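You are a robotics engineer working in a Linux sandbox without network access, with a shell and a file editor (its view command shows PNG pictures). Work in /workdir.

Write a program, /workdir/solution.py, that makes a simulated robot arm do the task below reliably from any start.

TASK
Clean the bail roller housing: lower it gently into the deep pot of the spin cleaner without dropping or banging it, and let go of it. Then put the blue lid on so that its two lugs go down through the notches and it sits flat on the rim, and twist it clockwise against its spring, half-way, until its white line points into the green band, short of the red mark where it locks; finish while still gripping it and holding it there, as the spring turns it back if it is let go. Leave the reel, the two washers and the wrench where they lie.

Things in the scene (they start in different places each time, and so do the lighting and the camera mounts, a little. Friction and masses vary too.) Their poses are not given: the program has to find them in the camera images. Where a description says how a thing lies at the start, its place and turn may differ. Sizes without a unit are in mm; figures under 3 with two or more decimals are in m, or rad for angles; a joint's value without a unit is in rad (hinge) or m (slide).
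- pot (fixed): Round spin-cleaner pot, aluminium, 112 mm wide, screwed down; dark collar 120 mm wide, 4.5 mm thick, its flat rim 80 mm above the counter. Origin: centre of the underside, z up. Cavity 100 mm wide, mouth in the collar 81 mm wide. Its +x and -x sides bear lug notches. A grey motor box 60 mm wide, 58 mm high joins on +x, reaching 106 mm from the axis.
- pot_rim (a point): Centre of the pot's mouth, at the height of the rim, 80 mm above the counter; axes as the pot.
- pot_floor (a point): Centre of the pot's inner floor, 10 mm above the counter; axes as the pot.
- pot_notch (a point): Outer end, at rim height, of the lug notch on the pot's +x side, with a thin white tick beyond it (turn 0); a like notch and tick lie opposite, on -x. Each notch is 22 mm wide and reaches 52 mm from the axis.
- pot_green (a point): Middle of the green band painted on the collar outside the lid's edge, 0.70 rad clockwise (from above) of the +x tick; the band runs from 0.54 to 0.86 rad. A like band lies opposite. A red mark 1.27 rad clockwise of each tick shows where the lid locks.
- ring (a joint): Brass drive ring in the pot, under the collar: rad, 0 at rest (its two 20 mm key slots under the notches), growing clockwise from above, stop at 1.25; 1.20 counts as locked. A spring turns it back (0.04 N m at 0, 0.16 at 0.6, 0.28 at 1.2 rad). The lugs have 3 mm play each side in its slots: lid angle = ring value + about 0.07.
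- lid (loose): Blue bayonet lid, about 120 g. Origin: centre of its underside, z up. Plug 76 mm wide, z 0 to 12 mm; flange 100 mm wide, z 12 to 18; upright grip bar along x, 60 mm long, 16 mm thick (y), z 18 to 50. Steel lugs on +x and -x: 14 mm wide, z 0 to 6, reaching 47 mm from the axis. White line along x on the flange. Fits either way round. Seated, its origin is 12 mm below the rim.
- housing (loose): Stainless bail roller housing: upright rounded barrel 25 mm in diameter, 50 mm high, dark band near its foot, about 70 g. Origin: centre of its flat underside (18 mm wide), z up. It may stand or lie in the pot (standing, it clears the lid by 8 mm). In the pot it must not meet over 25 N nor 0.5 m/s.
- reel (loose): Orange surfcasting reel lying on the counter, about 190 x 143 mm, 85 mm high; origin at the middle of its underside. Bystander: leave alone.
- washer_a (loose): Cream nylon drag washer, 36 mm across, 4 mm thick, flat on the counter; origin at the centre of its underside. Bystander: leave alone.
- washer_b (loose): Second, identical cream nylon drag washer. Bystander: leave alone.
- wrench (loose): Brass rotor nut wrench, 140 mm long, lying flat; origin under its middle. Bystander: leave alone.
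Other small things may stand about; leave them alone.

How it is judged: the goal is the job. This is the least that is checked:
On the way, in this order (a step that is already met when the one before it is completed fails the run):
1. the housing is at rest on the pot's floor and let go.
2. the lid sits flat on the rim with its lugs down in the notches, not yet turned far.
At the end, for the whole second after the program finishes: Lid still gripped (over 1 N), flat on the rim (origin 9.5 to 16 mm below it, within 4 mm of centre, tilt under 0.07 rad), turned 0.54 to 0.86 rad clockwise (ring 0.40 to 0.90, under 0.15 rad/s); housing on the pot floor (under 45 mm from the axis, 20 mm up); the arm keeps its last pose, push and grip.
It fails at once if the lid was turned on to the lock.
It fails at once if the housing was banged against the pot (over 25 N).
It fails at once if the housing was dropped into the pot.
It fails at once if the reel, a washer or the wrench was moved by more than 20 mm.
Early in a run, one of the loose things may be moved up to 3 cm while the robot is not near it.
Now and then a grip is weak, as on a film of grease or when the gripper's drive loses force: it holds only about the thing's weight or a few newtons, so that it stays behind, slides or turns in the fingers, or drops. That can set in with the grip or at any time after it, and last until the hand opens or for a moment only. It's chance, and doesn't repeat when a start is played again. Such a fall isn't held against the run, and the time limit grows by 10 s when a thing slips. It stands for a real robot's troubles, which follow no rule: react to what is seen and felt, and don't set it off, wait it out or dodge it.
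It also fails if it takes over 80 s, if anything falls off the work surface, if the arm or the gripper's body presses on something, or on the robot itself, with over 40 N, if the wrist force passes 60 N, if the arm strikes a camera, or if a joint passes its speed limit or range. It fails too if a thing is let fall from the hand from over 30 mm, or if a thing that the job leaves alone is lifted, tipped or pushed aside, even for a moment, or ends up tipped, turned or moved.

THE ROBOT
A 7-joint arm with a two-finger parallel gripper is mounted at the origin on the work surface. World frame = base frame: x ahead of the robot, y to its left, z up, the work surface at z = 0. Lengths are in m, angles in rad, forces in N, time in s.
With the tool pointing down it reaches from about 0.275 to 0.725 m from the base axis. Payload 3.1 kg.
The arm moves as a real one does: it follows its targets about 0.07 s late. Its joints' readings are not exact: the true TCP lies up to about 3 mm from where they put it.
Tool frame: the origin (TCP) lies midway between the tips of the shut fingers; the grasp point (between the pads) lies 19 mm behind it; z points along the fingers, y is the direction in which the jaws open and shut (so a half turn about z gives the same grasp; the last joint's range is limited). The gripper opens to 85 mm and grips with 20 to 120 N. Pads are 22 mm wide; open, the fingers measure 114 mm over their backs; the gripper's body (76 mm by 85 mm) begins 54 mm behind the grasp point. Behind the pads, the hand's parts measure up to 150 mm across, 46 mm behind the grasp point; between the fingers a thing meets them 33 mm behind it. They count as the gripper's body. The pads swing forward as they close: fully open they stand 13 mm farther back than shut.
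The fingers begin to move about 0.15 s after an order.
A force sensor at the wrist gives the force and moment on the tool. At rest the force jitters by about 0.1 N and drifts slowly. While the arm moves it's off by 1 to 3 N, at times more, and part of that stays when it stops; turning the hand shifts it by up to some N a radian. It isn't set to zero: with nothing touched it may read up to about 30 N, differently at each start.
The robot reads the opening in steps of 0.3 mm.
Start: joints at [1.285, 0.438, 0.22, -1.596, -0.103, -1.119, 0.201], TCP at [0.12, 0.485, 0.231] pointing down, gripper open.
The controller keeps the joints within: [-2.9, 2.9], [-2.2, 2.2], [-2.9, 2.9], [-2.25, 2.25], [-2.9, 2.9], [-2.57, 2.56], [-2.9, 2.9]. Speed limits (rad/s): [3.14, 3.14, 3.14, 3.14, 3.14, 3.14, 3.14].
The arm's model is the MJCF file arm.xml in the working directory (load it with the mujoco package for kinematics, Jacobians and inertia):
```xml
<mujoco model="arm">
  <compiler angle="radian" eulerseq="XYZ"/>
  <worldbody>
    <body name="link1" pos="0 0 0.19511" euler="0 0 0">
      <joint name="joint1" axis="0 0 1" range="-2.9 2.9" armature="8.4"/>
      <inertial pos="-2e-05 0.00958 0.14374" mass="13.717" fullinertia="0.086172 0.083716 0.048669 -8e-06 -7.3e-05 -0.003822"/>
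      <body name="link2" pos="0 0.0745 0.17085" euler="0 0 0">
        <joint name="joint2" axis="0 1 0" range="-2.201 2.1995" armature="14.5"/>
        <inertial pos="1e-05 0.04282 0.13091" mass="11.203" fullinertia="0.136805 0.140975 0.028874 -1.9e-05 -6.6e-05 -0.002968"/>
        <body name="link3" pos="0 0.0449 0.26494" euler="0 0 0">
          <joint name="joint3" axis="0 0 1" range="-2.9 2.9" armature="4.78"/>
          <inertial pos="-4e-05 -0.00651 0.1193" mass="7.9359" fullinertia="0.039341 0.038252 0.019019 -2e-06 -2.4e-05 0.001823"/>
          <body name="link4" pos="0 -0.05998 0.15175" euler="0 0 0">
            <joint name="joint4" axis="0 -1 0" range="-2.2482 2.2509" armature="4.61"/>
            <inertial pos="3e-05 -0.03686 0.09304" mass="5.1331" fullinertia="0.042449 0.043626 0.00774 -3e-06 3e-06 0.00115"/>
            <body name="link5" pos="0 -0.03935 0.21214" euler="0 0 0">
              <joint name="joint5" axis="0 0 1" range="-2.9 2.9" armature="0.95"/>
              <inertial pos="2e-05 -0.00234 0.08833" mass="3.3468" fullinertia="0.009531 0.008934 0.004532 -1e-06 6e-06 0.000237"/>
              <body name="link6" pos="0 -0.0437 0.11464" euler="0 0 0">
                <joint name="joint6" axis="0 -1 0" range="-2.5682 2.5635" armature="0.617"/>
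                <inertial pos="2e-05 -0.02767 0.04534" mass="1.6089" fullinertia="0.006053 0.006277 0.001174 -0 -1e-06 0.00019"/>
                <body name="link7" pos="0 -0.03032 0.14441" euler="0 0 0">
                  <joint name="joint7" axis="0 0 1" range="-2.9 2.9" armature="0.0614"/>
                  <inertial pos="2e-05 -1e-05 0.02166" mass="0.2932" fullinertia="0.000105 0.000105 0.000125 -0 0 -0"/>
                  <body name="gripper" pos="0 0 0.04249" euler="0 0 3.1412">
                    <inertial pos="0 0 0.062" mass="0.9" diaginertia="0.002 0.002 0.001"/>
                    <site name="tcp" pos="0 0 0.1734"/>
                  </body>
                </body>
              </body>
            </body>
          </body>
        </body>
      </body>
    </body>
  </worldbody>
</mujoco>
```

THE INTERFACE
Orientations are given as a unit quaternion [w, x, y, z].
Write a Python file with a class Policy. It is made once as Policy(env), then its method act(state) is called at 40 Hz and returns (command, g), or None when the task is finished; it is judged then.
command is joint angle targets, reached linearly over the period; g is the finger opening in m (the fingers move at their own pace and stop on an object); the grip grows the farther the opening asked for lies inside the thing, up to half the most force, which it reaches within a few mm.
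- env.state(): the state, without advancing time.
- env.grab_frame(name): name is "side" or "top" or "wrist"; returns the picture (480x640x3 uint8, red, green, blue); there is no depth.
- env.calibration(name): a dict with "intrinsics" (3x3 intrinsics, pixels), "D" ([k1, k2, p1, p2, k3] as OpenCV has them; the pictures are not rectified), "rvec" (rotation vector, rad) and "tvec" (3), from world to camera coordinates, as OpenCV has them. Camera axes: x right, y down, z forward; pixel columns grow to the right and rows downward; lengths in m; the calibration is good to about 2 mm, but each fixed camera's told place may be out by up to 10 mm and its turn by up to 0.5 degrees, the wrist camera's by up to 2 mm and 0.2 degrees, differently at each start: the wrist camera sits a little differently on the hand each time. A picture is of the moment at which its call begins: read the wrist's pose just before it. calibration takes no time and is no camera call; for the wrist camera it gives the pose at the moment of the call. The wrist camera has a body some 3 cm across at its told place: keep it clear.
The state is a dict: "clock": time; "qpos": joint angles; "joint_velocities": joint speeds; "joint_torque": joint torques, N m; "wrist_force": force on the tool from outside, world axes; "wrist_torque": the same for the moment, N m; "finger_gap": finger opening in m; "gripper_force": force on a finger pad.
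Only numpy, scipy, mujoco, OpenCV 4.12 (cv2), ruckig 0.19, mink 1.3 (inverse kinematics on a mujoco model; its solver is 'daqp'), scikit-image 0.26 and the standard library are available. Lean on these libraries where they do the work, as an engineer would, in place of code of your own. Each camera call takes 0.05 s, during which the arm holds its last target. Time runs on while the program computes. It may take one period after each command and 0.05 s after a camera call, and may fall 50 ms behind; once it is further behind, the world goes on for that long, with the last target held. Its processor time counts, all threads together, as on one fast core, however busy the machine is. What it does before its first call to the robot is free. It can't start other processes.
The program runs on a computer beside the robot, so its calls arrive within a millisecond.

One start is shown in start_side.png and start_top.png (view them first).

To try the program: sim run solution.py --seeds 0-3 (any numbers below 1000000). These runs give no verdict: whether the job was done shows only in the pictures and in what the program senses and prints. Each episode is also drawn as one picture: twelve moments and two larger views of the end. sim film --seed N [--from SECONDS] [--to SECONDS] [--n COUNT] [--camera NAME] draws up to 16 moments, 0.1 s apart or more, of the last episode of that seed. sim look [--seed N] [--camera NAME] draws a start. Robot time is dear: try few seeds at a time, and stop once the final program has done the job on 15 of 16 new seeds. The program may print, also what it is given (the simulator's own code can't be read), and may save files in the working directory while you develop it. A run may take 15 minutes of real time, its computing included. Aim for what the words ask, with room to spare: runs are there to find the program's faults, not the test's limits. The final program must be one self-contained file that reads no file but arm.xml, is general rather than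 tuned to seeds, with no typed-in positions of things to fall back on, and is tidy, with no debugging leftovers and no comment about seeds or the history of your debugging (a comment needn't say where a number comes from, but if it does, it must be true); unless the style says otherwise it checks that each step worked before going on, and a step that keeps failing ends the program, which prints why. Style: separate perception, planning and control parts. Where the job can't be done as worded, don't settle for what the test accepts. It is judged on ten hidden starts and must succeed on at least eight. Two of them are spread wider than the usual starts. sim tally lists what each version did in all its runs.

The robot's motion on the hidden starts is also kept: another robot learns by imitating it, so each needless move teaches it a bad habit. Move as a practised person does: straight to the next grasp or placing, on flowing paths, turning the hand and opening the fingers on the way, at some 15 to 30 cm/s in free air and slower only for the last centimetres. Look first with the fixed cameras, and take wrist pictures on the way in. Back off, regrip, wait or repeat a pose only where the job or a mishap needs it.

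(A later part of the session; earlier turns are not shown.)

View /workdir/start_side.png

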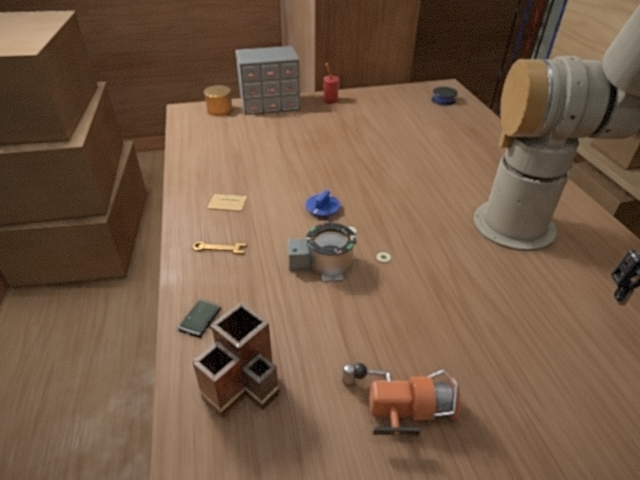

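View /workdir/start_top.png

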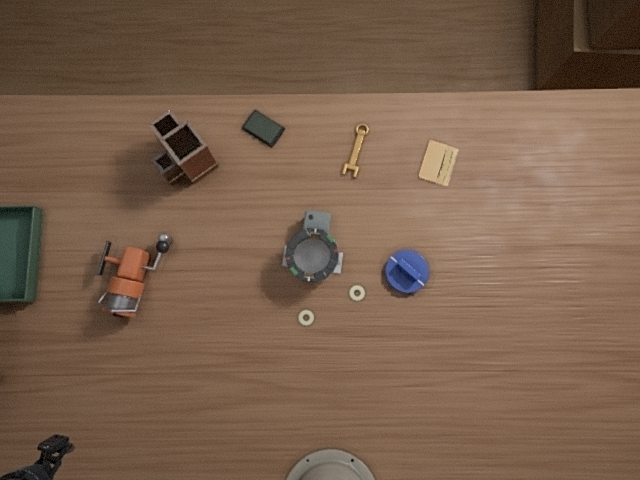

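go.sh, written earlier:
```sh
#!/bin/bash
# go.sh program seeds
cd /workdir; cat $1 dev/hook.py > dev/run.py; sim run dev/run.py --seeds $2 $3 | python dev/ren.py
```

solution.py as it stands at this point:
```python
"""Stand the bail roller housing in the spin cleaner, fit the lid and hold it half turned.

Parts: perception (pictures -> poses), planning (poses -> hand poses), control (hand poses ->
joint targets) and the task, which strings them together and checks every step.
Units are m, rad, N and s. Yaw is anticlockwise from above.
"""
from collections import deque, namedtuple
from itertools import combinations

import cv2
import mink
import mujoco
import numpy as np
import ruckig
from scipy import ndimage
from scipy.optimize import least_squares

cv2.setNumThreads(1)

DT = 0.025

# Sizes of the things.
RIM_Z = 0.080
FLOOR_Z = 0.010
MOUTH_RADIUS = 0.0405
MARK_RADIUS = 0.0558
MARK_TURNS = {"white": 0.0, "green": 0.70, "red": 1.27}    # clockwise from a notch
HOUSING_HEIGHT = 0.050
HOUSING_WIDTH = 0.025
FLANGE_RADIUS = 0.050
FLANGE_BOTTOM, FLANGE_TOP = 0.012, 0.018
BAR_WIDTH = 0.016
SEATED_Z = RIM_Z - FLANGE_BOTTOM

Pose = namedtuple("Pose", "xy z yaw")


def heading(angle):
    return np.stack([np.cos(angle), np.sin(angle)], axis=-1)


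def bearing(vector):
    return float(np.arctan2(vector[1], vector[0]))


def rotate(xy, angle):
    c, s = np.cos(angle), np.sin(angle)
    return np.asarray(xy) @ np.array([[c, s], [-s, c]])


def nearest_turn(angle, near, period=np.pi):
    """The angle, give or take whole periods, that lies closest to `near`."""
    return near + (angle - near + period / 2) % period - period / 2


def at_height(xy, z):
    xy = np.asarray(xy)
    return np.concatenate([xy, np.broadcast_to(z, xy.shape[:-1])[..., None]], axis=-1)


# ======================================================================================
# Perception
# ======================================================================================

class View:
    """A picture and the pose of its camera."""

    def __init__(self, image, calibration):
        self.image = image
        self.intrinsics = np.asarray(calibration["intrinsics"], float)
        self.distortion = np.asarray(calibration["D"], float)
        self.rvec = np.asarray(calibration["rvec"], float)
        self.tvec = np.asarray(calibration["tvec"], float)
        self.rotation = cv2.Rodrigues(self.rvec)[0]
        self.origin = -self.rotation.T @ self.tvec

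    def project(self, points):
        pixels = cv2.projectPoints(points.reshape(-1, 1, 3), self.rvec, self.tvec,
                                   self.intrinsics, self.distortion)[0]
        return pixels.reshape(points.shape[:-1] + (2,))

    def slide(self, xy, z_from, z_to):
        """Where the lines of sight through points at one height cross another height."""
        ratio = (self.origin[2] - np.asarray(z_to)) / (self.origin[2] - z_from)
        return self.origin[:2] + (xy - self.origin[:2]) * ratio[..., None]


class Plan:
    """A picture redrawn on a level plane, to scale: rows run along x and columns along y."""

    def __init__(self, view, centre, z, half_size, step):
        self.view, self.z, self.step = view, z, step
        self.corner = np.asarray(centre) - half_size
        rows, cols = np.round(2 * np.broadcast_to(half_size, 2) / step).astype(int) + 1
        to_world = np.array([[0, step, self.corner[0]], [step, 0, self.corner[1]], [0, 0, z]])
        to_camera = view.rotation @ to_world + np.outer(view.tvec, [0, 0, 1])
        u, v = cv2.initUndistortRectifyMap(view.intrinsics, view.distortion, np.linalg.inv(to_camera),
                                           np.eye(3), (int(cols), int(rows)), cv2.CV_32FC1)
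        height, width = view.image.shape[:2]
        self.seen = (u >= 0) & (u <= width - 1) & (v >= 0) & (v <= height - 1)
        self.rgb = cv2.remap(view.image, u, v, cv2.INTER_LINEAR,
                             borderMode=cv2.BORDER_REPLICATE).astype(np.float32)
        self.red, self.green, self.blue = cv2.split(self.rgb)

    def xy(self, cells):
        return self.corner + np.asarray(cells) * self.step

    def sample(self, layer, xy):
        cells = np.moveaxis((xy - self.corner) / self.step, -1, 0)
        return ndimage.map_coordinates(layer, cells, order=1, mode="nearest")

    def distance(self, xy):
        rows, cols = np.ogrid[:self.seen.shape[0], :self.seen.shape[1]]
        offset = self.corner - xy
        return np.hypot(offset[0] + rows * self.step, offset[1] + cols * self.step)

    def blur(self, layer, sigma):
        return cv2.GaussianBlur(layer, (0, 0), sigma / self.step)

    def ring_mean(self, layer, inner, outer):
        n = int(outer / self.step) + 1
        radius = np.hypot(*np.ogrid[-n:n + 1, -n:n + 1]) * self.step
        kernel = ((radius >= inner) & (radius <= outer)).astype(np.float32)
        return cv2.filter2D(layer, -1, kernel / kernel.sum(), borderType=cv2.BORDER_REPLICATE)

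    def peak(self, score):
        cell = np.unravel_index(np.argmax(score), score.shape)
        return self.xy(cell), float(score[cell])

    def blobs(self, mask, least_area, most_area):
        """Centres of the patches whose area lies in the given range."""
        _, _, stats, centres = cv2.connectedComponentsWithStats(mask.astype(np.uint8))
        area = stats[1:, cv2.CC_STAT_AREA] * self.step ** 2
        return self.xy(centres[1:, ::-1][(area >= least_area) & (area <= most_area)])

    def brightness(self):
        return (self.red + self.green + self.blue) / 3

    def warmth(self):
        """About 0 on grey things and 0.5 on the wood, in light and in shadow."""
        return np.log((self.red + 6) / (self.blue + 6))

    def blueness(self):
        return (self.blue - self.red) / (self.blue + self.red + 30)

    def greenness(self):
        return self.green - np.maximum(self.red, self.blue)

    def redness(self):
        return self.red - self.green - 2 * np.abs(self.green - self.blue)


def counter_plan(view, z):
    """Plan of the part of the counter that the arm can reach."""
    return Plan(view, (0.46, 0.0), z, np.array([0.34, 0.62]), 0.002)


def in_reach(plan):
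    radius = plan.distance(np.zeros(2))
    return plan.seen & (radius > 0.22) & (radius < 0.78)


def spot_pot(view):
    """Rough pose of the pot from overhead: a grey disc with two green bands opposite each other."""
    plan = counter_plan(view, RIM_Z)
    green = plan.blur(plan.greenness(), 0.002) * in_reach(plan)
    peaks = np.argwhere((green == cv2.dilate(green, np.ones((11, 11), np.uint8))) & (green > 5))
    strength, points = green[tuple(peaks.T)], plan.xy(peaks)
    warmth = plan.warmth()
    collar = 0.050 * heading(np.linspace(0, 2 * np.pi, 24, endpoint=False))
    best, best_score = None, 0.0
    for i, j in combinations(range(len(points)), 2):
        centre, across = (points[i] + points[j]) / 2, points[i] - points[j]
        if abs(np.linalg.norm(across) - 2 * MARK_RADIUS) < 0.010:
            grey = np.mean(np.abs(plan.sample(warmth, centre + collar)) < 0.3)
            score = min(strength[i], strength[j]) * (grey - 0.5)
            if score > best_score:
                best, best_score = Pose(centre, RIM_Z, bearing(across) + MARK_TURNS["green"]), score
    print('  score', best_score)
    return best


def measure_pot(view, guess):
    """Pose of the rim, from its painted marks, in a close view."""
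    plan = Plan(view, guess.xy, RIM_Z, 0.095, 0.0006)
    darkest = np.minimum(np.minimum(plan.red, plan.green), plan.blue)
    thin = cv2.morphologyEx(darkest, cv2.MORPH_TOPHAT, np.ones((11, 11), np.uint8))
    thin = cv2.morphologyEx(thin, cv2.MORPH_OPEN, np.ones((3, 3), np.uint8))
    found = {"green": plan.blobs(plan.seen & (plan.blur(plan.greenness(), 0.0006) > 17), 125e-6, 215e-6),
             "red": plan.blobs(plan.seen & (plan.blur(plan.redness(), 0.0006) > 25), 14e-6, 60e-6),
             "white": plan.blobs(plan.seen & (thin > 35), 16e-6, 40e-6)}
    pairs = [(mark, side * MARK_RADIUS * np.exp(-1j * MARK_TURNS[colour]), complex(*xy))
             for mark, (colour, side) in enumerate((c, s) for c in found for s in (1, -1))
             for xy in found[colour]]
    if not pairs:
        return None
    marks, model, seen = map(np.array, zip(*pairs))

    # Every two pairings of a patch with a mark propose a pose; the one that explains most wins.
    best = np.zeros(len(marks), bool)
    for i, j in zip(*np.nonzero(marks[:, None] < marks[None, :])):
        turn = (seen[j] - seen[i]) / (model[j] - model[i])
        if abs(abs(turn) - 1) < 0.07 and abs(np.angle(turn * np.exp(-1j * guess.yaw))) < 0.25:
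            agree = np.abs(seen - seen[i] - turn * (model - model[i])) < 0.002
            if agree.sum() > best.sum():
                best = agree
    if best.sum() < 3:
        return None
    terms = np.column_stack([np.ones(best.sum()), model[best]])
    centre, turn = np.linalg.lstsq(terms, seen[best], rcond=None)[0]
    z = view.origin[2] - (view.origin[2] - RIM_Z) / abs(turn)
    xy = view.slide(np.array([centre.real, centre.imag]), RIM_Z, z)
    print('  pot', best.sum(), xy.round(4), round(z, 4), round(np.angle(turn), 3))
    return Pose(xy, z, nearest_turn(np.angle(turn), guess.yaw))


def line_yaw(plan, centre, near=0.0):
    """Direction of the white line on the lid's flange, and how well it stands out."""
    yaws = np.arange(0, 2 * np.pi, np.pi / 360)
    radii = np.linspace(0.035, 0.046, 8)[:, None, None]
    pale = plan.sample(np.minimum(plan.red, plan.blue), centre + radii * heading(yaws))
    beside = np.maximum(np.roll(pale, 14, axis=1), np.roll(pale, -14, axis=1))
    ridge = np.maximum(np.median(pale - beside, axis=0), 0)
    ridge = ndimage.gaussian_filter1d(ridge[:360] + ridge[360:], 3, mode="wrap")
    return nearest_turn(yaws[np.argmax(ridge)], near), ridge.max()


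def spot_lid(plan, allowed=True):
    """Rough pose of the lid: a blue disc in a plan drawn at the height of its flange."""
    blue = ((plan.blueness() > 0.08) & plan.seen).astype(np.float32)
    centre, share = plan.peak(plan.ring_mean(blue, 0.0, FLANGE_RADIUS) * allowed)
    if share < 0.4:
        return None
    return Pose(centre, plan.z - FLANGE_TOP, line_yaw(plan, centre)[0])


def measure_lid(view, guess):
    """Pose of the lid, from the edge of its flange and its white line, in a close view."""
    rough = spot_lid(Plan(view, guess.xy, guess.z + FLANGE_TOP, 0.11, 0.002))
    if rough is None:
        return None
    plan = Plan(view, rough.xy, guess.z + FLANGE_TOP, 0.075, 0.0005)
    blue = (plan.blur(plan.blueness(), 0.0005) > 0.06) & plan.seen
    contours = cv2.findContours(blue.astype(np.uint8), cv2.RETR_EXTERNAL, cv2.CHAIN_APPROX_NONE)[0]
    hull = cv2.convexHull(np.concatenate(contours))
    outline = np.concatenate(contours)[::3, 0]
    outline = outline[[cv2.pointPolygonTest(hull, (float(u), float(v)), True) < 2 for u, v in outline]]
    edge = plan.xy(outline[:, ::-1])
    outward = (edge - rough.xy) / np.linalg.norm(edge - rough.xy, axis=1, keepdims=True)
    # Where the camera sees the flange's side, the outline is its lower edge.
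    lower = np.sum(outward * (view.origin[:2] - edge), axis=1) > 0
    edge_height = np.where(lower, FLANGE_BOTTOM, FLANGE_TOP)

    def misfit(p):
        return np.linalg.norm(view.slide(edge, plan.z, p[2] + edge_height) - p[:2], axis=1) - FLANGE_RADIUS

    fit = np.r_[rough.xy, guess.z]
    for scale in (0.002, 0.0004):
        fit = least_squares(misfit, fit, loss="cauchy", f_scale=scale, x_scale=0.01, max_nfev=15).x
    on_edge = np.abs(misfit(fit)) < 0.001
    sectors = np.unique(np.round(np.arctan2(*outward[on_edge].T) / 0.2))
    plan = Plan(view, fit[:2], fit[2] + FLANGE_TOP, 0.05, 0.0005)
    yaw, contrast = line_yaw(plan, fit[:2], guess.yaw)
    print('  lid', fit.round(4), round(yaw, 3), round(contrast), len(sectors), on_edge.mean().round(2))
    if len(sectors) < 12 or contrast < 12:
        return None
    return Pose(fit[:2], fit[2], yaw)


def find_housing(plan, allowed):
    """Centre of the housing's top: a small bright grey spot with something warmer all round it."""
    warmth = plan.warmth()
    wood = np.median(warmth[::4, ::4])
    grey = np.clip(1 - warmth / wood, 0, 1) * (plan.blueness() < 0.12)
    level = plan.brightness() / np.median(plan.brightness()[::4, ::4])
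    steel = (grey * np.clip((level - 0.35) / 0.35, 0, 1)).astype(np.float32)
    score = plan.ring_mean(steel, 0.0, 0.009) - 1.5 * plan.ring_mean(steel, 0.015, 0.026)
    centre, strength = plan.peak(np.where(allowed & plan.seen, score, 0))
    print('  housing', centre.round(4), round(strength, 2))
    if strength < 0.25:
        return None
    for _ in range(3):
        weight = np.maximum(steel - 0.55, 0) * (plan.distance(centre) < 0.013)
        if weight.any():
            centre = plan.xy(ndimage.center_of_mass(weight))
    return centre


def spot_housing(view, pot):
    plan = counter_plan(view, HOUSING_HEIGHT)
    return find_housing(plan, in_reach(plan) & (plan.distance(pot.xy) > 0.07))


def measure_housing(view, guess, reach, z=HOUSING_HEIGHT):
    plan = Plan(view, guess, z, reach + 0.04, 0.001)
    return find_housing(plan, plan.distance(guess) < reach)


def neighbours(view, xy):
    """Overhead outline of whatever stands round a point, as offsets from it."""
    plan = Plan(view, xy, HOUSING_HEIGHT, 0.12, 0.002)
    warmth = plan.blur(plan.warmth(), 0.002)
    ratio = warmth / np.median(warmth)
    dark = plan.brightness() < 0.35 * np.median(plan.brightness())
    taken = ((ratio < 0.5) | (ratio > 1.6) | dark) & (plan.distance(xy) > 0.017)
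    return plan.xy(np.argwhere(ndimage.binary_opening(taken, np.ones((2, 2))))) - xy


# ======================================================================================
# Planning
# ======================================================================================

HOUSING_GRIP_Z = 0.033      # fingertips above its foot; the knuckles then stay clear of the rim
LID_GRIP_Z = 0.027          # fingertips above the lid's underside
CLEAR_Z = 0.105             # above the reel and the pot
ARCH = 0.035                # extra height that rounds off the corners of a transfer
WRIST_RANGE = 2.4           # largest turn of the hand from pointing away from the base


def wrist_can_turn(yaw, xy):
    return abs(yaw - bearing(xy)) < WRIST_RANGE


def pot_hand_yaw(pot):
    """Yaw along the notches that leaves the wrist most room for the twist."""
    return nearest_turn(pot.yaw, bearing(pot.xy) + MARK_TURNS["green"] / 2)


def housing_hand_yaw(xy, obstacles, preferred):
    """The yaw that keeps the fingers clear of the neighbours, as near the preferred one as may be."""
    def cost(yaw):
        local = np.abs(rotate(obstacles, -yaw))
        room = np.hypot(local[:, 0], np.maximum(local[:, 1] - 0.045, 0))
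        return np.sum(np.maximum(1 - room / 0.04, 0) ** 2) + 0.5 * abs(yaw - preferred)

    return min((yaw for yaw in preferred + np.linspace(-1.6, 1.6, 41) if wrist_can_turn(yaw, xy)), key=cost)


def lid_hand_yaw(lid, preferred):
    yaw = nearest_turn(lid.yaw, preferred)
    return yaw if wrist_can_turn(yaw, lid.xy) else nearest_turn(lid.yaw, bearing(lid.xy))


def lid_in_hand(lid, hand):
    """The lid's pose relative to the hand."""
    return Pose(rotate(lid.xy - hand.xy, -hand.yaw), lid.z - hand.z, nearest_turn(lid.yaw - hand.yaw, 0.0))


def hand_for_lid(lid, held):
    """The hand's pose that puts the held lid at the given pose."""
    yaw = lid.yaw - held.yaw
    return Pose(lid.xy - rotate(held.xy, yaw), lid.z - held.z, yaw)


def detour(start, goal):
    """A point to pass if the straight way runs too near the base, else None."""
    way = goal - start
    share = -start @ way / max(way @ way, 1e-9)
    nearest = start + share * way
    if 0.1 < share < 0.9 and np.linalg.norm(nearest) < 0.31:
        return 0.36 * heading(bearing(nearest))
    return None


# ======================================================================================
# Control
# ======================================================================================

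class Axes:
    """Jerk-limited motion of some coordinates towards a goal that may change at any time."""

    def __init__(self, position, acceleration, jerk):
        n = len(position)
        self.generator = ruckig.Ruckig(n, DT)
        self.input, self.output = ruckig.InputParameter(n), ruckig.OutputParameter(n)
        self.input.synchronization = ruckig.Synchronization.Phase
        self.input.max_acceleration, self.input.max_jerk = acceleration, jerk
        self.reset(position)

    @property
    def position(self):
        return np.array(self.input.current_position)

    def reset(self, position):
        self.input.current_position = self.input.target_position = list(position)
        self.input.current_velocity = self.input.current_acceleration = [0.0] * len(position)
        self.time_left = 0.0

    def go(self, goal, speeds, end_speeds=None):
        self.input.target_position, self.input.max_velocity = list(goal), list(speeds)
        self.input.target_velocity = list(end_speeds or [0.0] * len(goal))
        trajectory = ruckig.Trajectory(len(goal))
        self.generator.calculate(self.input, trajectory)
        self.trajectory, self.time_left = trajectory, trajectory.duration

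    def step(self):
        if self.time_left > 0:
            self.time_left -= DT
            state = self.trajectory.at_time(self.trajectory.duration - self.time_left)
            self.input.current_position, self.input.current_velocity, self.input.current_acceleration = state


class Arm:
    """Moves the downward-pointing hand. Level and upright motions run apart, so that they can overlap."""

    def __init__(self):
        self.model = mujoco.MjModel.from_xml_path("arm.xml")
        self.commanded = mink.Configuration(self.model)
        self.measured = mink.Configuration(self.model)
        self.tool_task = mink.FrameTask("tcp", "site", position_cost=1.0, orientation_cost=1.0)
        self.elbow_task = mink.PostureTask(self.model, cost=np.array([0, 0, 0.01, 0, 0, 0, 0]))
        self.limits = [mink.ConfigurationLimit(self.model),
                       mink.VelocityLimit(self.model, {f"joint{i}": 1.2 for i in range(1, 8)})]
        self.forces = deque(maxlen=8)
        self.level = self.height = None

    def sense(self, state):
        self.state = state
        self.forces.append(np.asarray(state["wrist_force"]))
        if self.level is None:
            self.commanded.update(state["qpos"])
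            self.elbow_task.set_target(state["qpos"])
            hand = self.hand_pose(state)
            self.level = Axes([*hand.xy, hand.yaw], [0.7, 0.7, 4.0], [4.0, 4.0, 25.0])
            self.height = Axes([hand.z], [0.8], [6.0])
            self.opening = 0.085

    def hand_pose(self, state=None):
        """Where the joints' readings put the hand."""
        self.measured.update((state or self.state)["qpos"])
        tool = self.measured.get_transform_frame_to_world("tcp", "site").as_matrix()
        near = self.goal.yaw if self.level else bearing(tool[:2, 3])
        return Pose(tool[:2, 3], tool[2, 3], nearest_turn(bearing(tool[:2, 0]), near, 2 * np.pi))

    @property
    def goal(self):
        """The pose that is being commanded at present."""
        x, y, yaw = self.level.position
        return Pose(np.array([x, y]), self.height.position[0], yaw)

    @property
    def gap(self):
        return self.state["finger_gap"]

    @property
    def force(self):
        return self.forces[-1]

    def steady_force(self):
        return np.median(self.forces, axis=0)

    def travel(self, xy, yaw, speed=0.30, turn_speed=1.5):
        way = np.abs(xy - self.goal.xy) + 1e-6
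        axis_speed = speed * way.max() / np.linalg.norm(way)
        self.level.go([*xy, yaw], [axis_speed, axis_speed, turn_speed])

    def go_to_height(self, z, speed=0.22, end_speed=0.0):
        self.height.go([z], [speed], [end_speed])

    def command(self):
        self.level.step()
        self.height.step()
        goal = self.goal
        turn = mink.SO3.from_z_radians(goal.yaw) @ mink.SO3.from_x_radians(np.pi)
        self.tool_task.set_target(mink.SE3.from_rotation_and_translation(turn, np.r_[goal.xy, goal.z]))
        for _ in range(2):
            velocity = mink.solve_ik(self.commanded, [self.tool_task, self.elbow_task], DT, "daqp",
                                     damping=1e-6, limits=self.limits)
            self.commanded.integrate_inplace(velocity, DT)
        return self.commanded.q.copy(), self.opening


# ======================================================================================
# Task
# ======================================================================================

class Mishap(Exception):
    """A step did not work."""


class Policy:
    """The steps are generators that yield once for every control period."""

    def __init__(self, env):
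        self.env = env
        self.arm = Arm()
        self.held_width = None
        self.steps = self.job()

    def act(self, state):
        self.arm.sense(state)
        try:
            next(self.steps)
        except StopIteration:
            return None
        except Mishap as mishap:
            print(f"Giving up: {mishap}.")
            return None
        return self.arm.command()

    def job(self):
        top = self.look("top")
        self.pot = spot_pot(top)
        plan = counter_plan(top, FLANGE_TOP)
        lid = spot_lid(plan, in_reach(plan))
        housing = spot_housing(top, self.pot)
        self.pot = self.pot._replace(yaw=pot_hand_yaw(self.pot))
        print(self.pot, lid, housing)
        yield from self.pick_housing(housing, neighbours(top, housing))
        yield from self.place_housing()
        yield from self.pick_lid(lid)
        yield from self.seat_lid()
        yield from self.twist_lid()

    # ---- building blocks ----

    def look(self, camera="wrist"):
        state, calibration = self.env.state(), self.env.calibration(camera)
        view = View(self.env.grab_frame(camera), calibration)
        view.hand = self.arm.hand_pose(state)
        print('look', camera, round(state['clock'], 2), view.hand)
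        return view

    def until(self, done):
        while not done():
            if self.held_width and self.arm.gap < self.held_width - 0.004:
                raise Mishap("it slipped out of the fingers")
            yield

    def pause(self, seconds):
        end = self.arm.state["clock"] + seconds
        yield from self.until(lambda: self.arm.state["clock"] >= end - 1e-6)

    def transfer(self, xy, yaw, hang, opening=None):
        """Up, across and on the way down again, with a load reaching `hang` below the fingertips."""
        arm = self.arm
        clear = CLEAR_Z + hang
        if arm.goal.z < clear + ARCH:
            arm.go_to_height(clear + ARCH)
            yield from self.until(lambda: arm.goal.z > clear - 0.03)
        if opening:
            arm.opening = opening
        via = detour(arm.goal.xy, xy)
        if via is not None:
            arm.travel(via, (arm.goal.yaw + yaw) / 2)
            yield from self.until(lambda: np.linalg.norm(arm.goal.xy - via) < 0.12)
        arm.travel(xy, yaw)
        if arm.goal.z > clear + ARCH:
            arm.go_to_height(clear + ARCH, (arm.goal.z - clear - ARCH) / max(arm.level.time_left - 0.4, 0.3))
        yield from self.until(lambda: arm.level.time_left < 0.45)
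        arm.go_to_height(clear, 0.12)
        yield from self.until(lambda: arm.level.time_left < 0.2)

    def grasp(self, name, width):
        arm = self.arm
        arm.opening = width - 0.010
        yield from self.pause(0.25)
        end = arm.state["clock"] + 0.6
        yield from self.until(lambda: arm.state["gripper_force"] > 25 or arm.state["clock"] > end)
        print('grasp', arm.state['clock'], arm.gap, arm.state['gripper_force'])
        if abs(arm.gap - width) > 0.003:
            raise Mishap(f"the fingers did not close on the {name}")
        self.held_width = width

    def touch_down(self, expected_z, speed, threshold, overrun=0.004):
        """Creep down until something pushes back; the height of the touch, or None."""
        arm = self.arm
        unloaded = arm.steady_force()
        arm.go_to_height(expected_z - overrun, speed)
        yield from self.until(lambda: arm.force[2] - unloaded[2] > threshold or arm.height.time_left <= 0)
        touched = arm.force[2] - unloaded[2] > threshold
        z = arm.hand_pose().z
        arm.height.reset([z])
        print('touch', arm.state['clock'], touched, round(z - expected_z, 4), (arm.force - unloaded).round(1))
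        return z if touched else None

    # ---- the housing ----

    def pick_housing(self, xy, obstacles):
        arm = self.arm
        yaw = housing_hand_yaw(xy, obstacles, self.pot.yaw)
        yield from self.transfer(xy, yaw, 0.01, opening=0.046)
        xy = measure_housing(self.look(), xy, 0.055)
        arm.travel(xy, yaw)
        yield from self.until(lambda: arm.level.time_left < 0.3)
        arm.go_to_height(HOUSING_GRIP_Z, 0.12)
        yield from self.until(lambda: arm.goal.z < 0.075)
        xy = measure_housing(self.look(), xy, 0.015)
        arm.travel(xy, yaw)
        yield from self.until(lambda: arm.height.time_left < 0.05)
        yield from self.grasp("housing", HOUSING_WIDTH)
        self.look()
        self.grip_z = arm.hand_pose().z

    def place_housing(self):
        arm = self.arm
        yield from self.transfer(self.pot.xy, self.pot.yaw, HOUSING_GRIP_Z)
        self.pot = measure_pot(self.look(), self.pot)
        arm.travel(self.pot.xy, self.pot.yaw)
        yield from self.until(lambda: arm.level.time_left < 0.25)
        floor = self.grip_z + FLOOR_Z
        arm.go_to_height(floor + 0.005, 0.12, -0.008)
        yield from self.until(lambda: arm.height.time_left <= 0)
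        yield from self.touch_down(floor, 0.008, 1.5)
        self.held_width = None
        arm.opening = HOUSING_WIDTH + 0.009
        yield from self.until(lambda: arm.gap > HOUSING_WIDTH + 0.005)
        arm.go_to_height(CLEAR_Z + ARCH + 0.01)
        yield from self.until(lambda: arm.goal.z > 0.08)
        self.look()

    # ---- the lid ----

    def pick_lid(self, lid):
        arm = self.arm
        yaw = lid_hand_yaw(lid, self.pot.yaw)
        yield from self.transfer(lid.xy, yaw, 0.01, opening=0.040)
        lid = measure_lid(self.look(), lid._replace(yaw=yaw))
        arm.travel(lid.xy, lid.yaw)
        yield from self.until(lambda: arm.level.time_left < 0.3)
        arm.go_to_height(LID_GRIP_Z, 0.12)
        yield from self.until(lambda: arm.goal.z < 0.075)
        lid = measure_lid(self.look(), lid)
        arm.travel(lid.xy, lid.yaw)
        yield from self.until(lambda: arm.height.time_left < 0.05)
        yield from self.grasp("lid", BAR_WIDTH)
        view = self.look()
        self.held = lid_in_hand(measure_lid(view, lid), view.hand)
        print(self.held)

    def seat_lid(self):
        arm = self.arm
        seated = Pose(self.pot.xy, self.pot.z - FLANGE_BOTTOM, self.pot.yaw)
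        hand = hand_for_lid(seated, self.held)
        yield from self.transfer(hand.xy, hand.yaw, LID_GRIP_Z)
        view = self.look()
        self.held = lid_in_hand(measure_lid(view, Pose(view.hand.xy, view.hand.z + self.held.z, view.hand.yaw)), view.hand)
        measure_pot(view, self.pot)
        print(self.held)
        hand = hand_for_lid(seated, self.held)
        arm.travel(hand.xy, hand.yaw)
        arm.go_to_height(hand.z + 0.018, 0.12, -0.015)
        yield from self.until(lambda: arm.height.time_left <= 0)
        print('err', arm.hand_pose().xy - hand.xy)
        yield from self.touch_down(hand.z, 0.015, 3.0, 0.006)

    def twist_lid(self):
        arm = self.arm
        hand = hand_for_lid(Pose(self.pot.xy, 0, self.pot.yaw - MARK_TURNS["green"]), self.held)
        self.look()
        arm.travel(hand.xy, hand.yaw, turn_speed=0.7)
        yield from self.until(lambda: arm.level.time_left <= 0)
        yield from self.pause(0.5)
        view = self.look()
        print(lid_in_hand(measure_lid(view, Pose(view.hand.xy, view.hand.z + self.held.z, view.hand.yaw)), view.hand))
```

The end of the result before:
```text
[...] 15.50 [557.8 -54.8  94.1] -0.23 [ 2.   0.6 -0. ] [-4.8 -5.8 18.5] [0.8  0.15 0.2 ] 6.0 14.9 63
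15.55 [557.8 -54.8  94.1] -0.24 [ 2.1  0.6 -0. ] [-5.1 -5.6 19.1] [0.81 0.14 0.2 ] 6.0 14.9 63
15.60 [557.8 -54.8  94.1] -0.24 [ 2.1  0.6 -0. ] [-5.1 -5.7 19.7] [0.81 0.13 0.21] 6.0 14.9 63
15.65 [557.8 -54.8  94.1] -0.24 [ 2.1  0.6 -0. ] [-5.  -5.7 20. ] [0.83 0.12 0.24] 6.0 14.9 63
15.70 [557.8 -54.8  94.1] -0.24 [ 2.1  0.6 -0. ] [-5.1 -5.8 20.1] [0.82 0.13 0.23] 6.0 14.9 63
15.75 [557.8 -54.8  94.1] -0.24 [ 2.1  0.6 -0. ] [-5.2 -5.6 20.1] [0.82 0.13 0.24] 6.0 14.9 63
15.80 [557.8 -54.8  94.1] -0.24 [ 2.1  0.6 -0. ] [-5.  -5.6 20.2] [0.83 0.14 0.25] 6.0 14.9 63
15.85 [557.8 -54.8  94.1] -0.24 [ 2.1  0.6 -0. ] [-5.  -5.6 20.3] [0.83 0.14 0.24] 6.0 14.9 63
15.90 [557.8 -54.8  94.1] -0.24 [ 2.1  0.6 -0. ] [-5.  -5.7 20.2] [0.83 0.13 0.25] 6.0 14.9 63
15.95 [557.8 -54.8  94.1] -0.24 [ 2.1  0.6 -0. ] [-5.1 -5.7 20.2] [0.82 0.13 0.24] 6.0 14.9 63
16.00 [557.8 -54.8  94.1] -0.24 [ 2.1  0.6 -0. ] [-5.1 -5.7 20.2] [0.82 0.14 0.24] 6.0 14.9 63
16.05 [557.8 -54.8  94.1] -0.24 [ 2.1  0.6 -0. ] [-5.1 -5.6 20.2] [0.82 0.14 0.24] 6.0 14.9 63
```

```bash
cd /workdir; python - <<'E'
s=open('/workdir/solution.py').read()
a=s.index("def measure_lid");b=s.index("def find_housing")
s=s[:a]+'''def measure_lid(view, guess):
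    """Pose of the lid, from the edge of its flange and its white line, in a close view."""
    rough = spot_lid(Plan(view, guess.xy, guess.z + FLANGE_TOP, 0.11, 0.002))
    if rough is None:
        return None
    plan = Plan(view, rough.xy, guess.z + FLANGE_TOP, 0.075, 0.0006)
    outward = heading(np.linspace(0, 2 * np.pi, 120, endpoint=False))
    radii = np.arange(0.032, 0.070, 0.0002)
    rays = rough.xy + radii[:, None, None] * outward
    blue = plan.sample(plan.blur(plan.blue - (plan.red + plan.green) / 2, 0.0006), rays)
    slope = ndimage.gaussian_filter1d(blue, 2, axis=0, order=1)
    edge = rays[np.argmin(slope, axis=0), np.arange(len(outward))]
    usable = ((slope.min(axis=0) < -1) & (view.project(at_height(edge, plan.z))[:, 1] < KNUCKLE_ROW)
              & (plan.sample(plan.seen.astype(np.float32), edge + 0.003 * outward) > 0.9))
    edge, outward = edge[usable], outward[usable]
    if len(edge) < 36:
        return None
    # Where the camera sees the flange's side, the outline is its lower edge.
    lower = np.sum(outward * (view.origin[:2] - edge), axis=1) > 0
    edge_height = np.where(lower, FLANGE_BOTTOM, FLANGE_TOP)

    def misfit(p):
        return np.linalg.norm(view.slide(edge, plan.z, p[2] + edge_height) - p[:2], axis=1) - FLANGE_RADIUS

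    fit = np.r_[rough.xy, guess.z]
    for scale in (0.002, 0.0004):
        fit = least_squares(misfit, fit, loss="cauchy", f_scale=scale, x_scale=0.01, max_nfev=15).x
    on_edge = np.abs(misfit(fit)) < 0.001
    yaw, contrast = line_yaw(Plan(view, fit[:2], fit[2] + FLANGE_TOP, 0.05, 0.0006), fit[:2], guess.yaw)
    print('  lid', (fit * 1e3).round(1), round(yaw, 3), round(contrast), on_edge.sum(), len(on_edge))
    if on_edge.sum() < 36 or contrast < 12:
        return None
    return Pose(fit[:2], fit[2], yaw)


'''+s[b:]
s=s.replace('''class View:''','''KNUCKLE_ROW = 355           # in wrist pictures the hand's linkages begin below this row


class View:''')
s=s.replace("plan.blueness() > 0.08","plan.blueness() > 0.10").replace("    print('  score', best_score)\n","")
s=s.replace('''        self.level = self.height = None
''','''        self.level = self.height = None
        self.give = np.zeros(3)
''')
s=s.replace('''    def command(self):''','''    def comply(self, unloaded):
        """Give way slowly to hard pushes, and keep a light one downwards."""
        load = self.force - unloaded
        excess = load - np.clip(load, [-10, -10, 3], [10, 10, 10])
        self.give = np.clip(self.give + 0.0002 * DT * excess, -0.003, 0.003)

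    def stop(self):
        self.level.brake()
        self.height.brake()

    def command(self):''')
s=s.replace("np.r_[goal.xy, goal.z]))","np.r_[goal.xy, goal.z] + self.give))")
s=s.replace('''        trajectory = ruckig.Trajectory(len(goal))
        self.generator.calculate(self.input, trajectory)
        self.trajectory, self.time_left = trajectory, trajectory.duration
''','''        self.replan(ruckig.ControlInterface.Position)

    def brake(self):
        self.input.target_velocity = [0.0] * len(self.position)
        self.replan(ruckig.ControlInterface.Velocity)

    def replan(self, interface):
        self.input.control_interface = interface
        self.trajectory = ruckig.Trajectory(len(self.position))
        self.generator.calculate(self.input, self.trajectory)
        self.time_left = self.trajectory.duration
''')
s=s.replace("self.input, self.output = ruckig.InputParameter(n), ruckig.OutputParameter(n)","self.input = ruckig.InputParameter(n)")
a=s.index("class Policy")
s=s[:a]+'''class Policy:
    """The steps are generators that yield once for every control period."""

    def __init__(self, env):
        self.env = env
        self.arm = Arm()
        self.held_gap = None            # finger gap on the thing in the hand, if there is one
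        self.top_error = np.zeros(2)    # what the wrist camera adds to a place seen from overhead
        self.steps = self.job()

    def act(self, state):
        self.arm.sense(state)
        try:
            next(self.steps)
        except StopIteration:
            return None
        except Mishap as mishap:
            print(f"Giving up: {mishap}.")
            return None
        return self.arm.command()

    def job(self):
        self.survey()
        yield from self.pick_housing(self.housing)
        yield from self.place_housing()
        yield from self.pick_lid(self.lid._replace(xy=self.lid.xy + self.top_error))
        yield from self.seat_lid()
        yield from self.twist_lid()

    def survey(self):
        self.top = self.look("top")
        pot = found(spot_pot(self.top), "pot")
        self.pot = self.overhead_pot = pot._replace(yaw=pot_hand_yaw(pot))
        plan = counter_plan(self.top, FLANGE_TOP)
        self.lid = found(spot_lid(plan, in_reach(plan)), "lid")
        self.housing = found(spot_housing(self.top, self.pot), "housing")

    # ---- building blocks ----

    def look(self, camera="wrist"):
        state, calibration = self.env.state(), self.env.calibration(camera)
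        view = View(self.env.grab_frame(camera), calibration)
        view.hand = self.arm.hand_pose(state)
        print('look', camera, round(state['clock'], 2), view.hand.xy.round(4), round(view.hand.z, 4))
        return view

    def see(self, name, measure):
        """Measure something with the wrist camera, with further pictures if one is not enough."""
        for _ in range(4):
            result = measure(self.look())
            if result is not None:
                return result
            yield from self.pause(0.15)
        raise Mishap(f"the wrist camera does not see the {name}")

    def until(self, done):
        while not done():
            if self.held_gap and self.arm.gap < self.held_gap - 0.004:
                raise Mishap("the load slipped out of the fingers")
            yield

    def pause(self, seconds):
        end = self.arm.state["clock"] + seconds
        yield from self.until(lambda: self.arm.state["clock"] >= end - 1e-6)

    def transfer(self, xy, yaw, hang, opening=None):
        """Up, across and on the way down again, with a load reaching `hang` below the fingertips."""
        arm = self.arm
        clear = CLEAR_Z + hang
        if arm.goal.z < clear + ARCH:
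            arm.go_to_height(clear + ARCH)
            yield from self.until(lambda: arm.goal.z > clear - 0.03)
        if opening:
            arm.opening = opening
        via = detour(arm.goal.xy, xy)
        if via is not None:
            arm.travel(via, (arm.goal.yaw + yaw) / 2)
            yield from self.until(lambda: np.linalg.norm(arm.goal.xy - via) < 0.12)
        arm.travel(xy, yaw)
        if arm.goal.z > clear + ARCH:
            arm.go_to_height(clear + ARCH, (arm.goal.z - clear - ARCH) / max(arm.level.time_left - 0.4, 0.3))
        yield from self.until(lambda: arm.level.time_left < 0.5)
        arm.go_to_height(clear - 0.01, 0.08)
        yield from self.until(lambda: arm.level.time_left < 0.25)

    def line_up(self, xy, yaw, free_z):
        """Correct the hand's place while it sinks, no lower than `free_z` until that is done."""
        arm = self.arm
        arm.travel(xy, yaw)
        if arm.goal.z > free_z:
            arm.go_to_height(free_z - 0.005, np.clip((arm.goal.z - free_z) / (arm.level.time_left + 0.1), 0.02, 0.15))
        yield from self.until(lambda: arm.level.time_left < 0.15)

    def grasp(self, name, width):
        arm = self.arm
        arm.opening = width - 0.012
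        end = arm.state["clock"] + 0.8
        yield from self.until(lambda: arm.grip > FIRM_GRIP or arm.state["clock"] > end)
        yield
        print('grasp', arm.state['clock'], arm.gap, arm.state['gripper_force'])
        if not width - 0.007 < arm.gap < width + 0.003:
            raise Mishap(f"the fingers did not close on the {name}")
        if arm.grip < FIRM_GRIP:
            raise Mishap(f"the grip on the {name} is weak")
        self.held_gap = arm.gap

    def touch_down(self, stages):
        """Sink through (height, speed) stages until something pushes back; whether anything did."""
        arm = self.arm
        self.unloaded = arm.steady_force()
        speeds_after = [speed for _, speed in stages[1:]] + [0.0]
        for (z, speed), speed_after in zip(stages, speeds_after):
            limit = TOUCH_FORCE if speed < 0.05 else 3 * TOUCH_FORCE

            def touching():
                return arm.force[2] - self.unloaded[2] > limit

            arm.go_to_height(z, speed, -speed_after)
            while arm.height.time_left > 0:
                yield from self.pause(DT)
                if touching():
                    arm.height.reset([arm.hand_pose().z])
                    print('touch', arm.state['clock'], (arm.force - self.unloaded).round(1))
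                    return True
                self.unloaded = 0.9 * self.unloaded + 0.1 * arm.steady_force()
        return False

    # ---- the housing ----

    def pick_housing(self, rough):
        arm = self.arm
        yaw = housing_hand_yaw(rough, neighbours(self.top, rough), self.pot.yaw)
        yield from self.transfer(rough, yaw, 0.01, opening=0.046)
        xy = yield from self.see("housing", lambda view: measure_housing(view, rough, 0.06))
        if np.linalg.norm(xy - rough) < 0.025:
            self.top_error = xy - rough
        yield from self.line_up(xy, yaw, 0.095)
        arm.go_to_height(HOUSING_GRIP_Z, 0.13)
        yield from self.until(lambda: arm.height.time_left < 0.1)
        yield from self.grasp("housing", HOUSING_WIDTH)
        self.look()
        self.grip_z = arm.hand_pose().z

    def place_housing(self):
        arm = self.arm
        yield from self.transfer(self.overhead_pot.xy + self.top_error, self.pot.yaw, HOUSING_GRIP_Z)
        self.pot = yield from self.see("pot", lambda view: measure_pot(view, self.overhead_pot))
        self.top_error = self.pot.xy - self.overhead_pot.xy
        yield from self.line_up(self.pot.xy, self.pot.yaw, RIM_Z + HOUSING_GRIP_Z)
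        floor = self.grip_z + FLOOR_Z
        # The slow stretch is long enough for a housing that has slid down between the pads.
        touched = yield from self.touch_down([(floor + 0.014, 0.13), (floor + 0.003, 0.011), (floor - 0.005, 0.006)])
        print('housing down', touched, round(arm.goal.z - floor, 4))
        self.held_gap = None
        arm.opening = HOUSING_WIDTH + 0.009
        yield from self.until(lambda: arm.gap > HOUSING_WIDTH + 0.003)

    # ---- the lid ----

    def pick_lid(self, rough):
        arm = self.arm
        rough = rough._replace(yaw=lid_hand_yaw(rough, self.pot.yaw))
        yield from self.transfer(rough.xy, rough.yaw, 0.01, opening=0.040)
        lid = yield from self.see("lid", lambda view: measure_lid(view, rough))
        yield from self.line_up(lid.xy, lid.yaw, 0.095)
        arm.go_to_height(lid.z + LID_GRIP_Z, 0.13)
        yield from self.until(lambda: arm.height.time_left < 0.1)
        yield from self.grasp("lid", BAR_WIDTH)
        self.held = Pose(np.zeros(2), -LID_GRIP_Z, 0.0)

    def measure_held_lid(self, view):
        lid = measure_lid(view, Pose(view.hand.xy, view.hand.z + self.held.z, view.hand.yaw))
        print('  held', lid and lid_in_hand(lid, view.hand))
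        return lid and lid_in_hand(lid, view.hand)

    def seat_lid(self):
        arm = self.arm
        seated = Pose(self.pot.xy, self.pot.z - FLANGE_BOTTOM, self.pot.yaw)
        yield from self.transfer(seated.xy, seated.yaw, LID_GRIP_Z)
        self.held = yield from self.see("lid in the hand", self.measure_held_lid)
        hand = hand_for_lid(seated, self.held)
        yield from self.line_up(hand.xy, hand.yaw, hand.z + 0.035)
        touched = yield from self.touch_down([(hand.z + 0.020, 0.10), (hand.z + 0.005, 0.018), (hand.z - 0.006, 0.008)])
        print('lid down', touched, round(arm.goal.z - hand.z, 4), arm.hand_pose().xy - hand.xy)

    def twist_lid(self):
        arm = self.arm
        hand = hand_for_lid(Pose(self.pot.xy, 0, self.pot.yaw - MARK_TURNS["green"]), self.held)
        arm.travel(hand.xy, hand.yaw, turn_speed=0.8)
        for _ in self.pause(arm.level.time_left + 0.25):
            arm.comply(self.unloaded)
            yield
        view = self.look()
        self.measure_held_lid(view)
        measure_pot(view, self.pot)
        print('end', (arm.force - self.unloaded).round(1), arm.give)
'''
s=s.replace('''class Mishap(Exception):
    """A step did not work."""
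''','''FIRM_GRIP = 25.0
TOUCH_FORCE = 2.5


class Mishap(Exception):
    """A step did not work."""


def found(result, name):
    if result is None:
        raise Mishap(f"the overhead camera does not see the {name}")
    return result
''')
s=s.replace('''    @property
    def force(self):''','''    @property
    def grip(self):
        return self.state["gripper_force"]

    @property
    def force(self):''')
open('/workdir/solution.py','w').write(s)
E
dev/go.sh solution.py 0,2,5,13 | sed 's/np.float64//g'
```

```text
seed 0: ran (18.1 s)
  peaks (forces smoothed over 0.04 s; joint_speed as a share of its limit): {'wrist_N': 8.31, 'joint_speed': 0.32}
  printed:
    look top 0.0 [0.1186 0.4845] 0.2275
      housing [0.56  0.368] 0.69
    look wrist 1.93 [0.5425 0.3737] 0.1423
      housing [0.5524 0.3669] 0.78
    grasp 3.375 0.021588 59.28878689650446
    look wrist 3.38 [0.5522 0.3662] 0.0322
    look wrist 5.6 [0.55   0.0032] 0.1731
      pot 4 [ 0.5438 -0.012 ] 0.0791 -0.485
    touch 8.25 [-0.3 -0.   3.9]
    housing down True -0.0002
    look wrist 10.07 [ 0.5383 -0.2436] 0.1467
      lid [ 539.9 -259.5   -0. ] -0.401 106 119 120
    grasp 11.475 0.014906 59.49997901916504
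    look wrist 13.22 [ 0.5443 -0.0278] 0.1653
      lid [544.1 -28.6 139.3] -0.48 94 74 76
      held Pose(xy=array([ 0.00013687, -0.00073525]), z=(-0.026027514321902367), yaw=(-0.0005359132743700812))
    touch 15.25 [-1.2  1.3 10.9]
    lid down True 0.001 [4.69338432e-05 2.87914203e-04]
    look wrist 16.75 [ 0.545  -0.0106] 0.0942
      lid [544.3 -11.1  68.5] -1.178 94 72 75
      held Pose(xy=array([ 0.00021382, -0.00079976]), z=(-0.025670734797442793), yaw=(0.004447904103335176))
      pot 3 [ 0.5441 -0.0113] 0.0799 -0.475
    end [-0.1 -1.7  4.7] [0.00000000e+00 0.00000000e+00 4.63216647e-06]
seed 2: ran (5.05 s)
  peaks (forces smoothed over 0.04 s; joint_speed as a share of its limit): {'wrist_N': 6.15, 'joint_speed': 0.2}
  printed:
    look top 0.0 [0.1186 0.4845] 0.2275
      housing [0.516 0.27 ] 0.62
    look wrist 1.88 [0.5001 0.278 ] 0.1449
      housing [0.506  0.2648] 0.9
    grasp 3.35 0.021588 58.93820978701115
    look wrist 3.35 [0.506  0.2647] 0.0322
    Giving up: the load slipped out of the fingers.
seed 5: ran (19.52 s)
  peaks (forces smoothed over 0.04 s; joint_speed as a share of its limit): {'wrist_N': 10.82, 'joint_speed': 0.37}
  printed:
    look top 0.0 [0.1186 0.4845] 0.2275
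      housing [ 0.412 -0.138] 0.75
    look wrist 2.67 [ 0.4041 -0.1224] 0.1459
      housing [ 0.4334 -0.1559] 0.87
    grasp 4.225 0.021331000000000003 58.703270251862705
    look wrist 4.22 [ 0.4343 -0.1563] 0.0327
    look wrist 6.03 [ 0.6474 -0.0386] 0.1678
      pot 4 [ 0.6658 -0.0296] 0.0778 -0.217
    touch 8.625 [-0.5  0.3  4.3]
    housing down True 0.0
    look wrist 10.93 [0.3965 0.2653] 0.1481
      lid [372.9 285.1  -2.2] -0.785 62 109 118
    grasp 12.35 0.014906 59.11268413066864
    look wrist 14.6 [ 0.6477 -0.0068] 0.1614
      lid [645.   -6.9 133.9] -0.244 111 71 73
      held Pose(xy=array([-0.00256087, -0.0007925 ]), z=(-0.02747500543862072), yaw=(0.004434317186563064))
    touch 16.675 [-1.5  1.1  6.9]
    lid down True 0.0009 [1.19315699e-05 2.65292732e-05]
    look wrist 18.18 [ 0.668  -0.0317] 0.0941
      lid [666.  -30.3  67.2] -0.916 97 73 75
      held Pose(xy=array([-0.00228539, -0.00075968]), z=(-0.02692156262846314), yaw=(0.004387044895796777))
      pot 3 [ 0.6655 -0.0299] 0.0797 -0.215
    end [-1.7 -2.  10.5] [0.0000000e+00 0.0000000e+00 2.0745349e-05]
seed 13: ran (17.6 s)
  peaks (forces smoothed over 0.04 s; joint_speed as a share of its limit): {'wrist_N': 8.36, 'joint_speed': 0.3}
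  printed:
    look top 0.0 [0.1186 0.4845] 0.2275
      housing [0.526 0.24 ] 0.75
    look wrist 1.95 [0.5115 0.2494] 0.1448
      housing [0.5183 0.2308] 0.91
    grasp 3.4 0.021588 58.7854645983316
    look wrist 3.4 [0.5181 0.2309] 0.0322
    look wrist 5.1 [0.6467 0.0488] 0.171
      pot 5 [0.6533 0.0336] 0.0792 -0.242
    touch 7.75 [-0.4  0.6  3.7]
    housing down True -0.0
    look wrist 9.45 [ 0.6724 -0.1639] 0.1481
      lid [ 690.7 -201.     1.1] -0.864 170 119 120
    grasp 11.05 0.014906 61.08075141906738
    look wrist 12.75 [0.6576 0.0135] 0.1659
      lid [657.3  12.3 139.7] -0.288 107 75 75
      held Pose(xy=array([ 2.67393211e-05, -1.25854333e-03]), z=(-0.02615760150044741), yaw=(0.004269190879376161))
    touch 14.75 [-0.5  0.6  4.5]
    lid down True 0.0014 [1.81774598e-05 7.99994066e-04]
    look wrist 16.25 [0.6544 0.0351] 0.0947
      lid [653.1  34.4  68.3] -0.934 96 62 74
      held Pose(xy=array([-0.00014729, -0.00151232]), z=(-0.026412868149265384), yaw=(0.009424284053690002))
      pot 3 [0.6531 0.0346] 0.0811 -0.235
    end [4.2 1.  8.7] [0. 0. 0.]
seed 0 drawn, picture: /workdir/pics/film_34_0.png
seed 2 drawn, picture: /workdir/pics/film_34_2.png
seed 5 drawn, picture: /workdir/pics/film_34_5.png
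seed 13 drawn, picture: /workdir/pics/film_34_13.png
4 run
```

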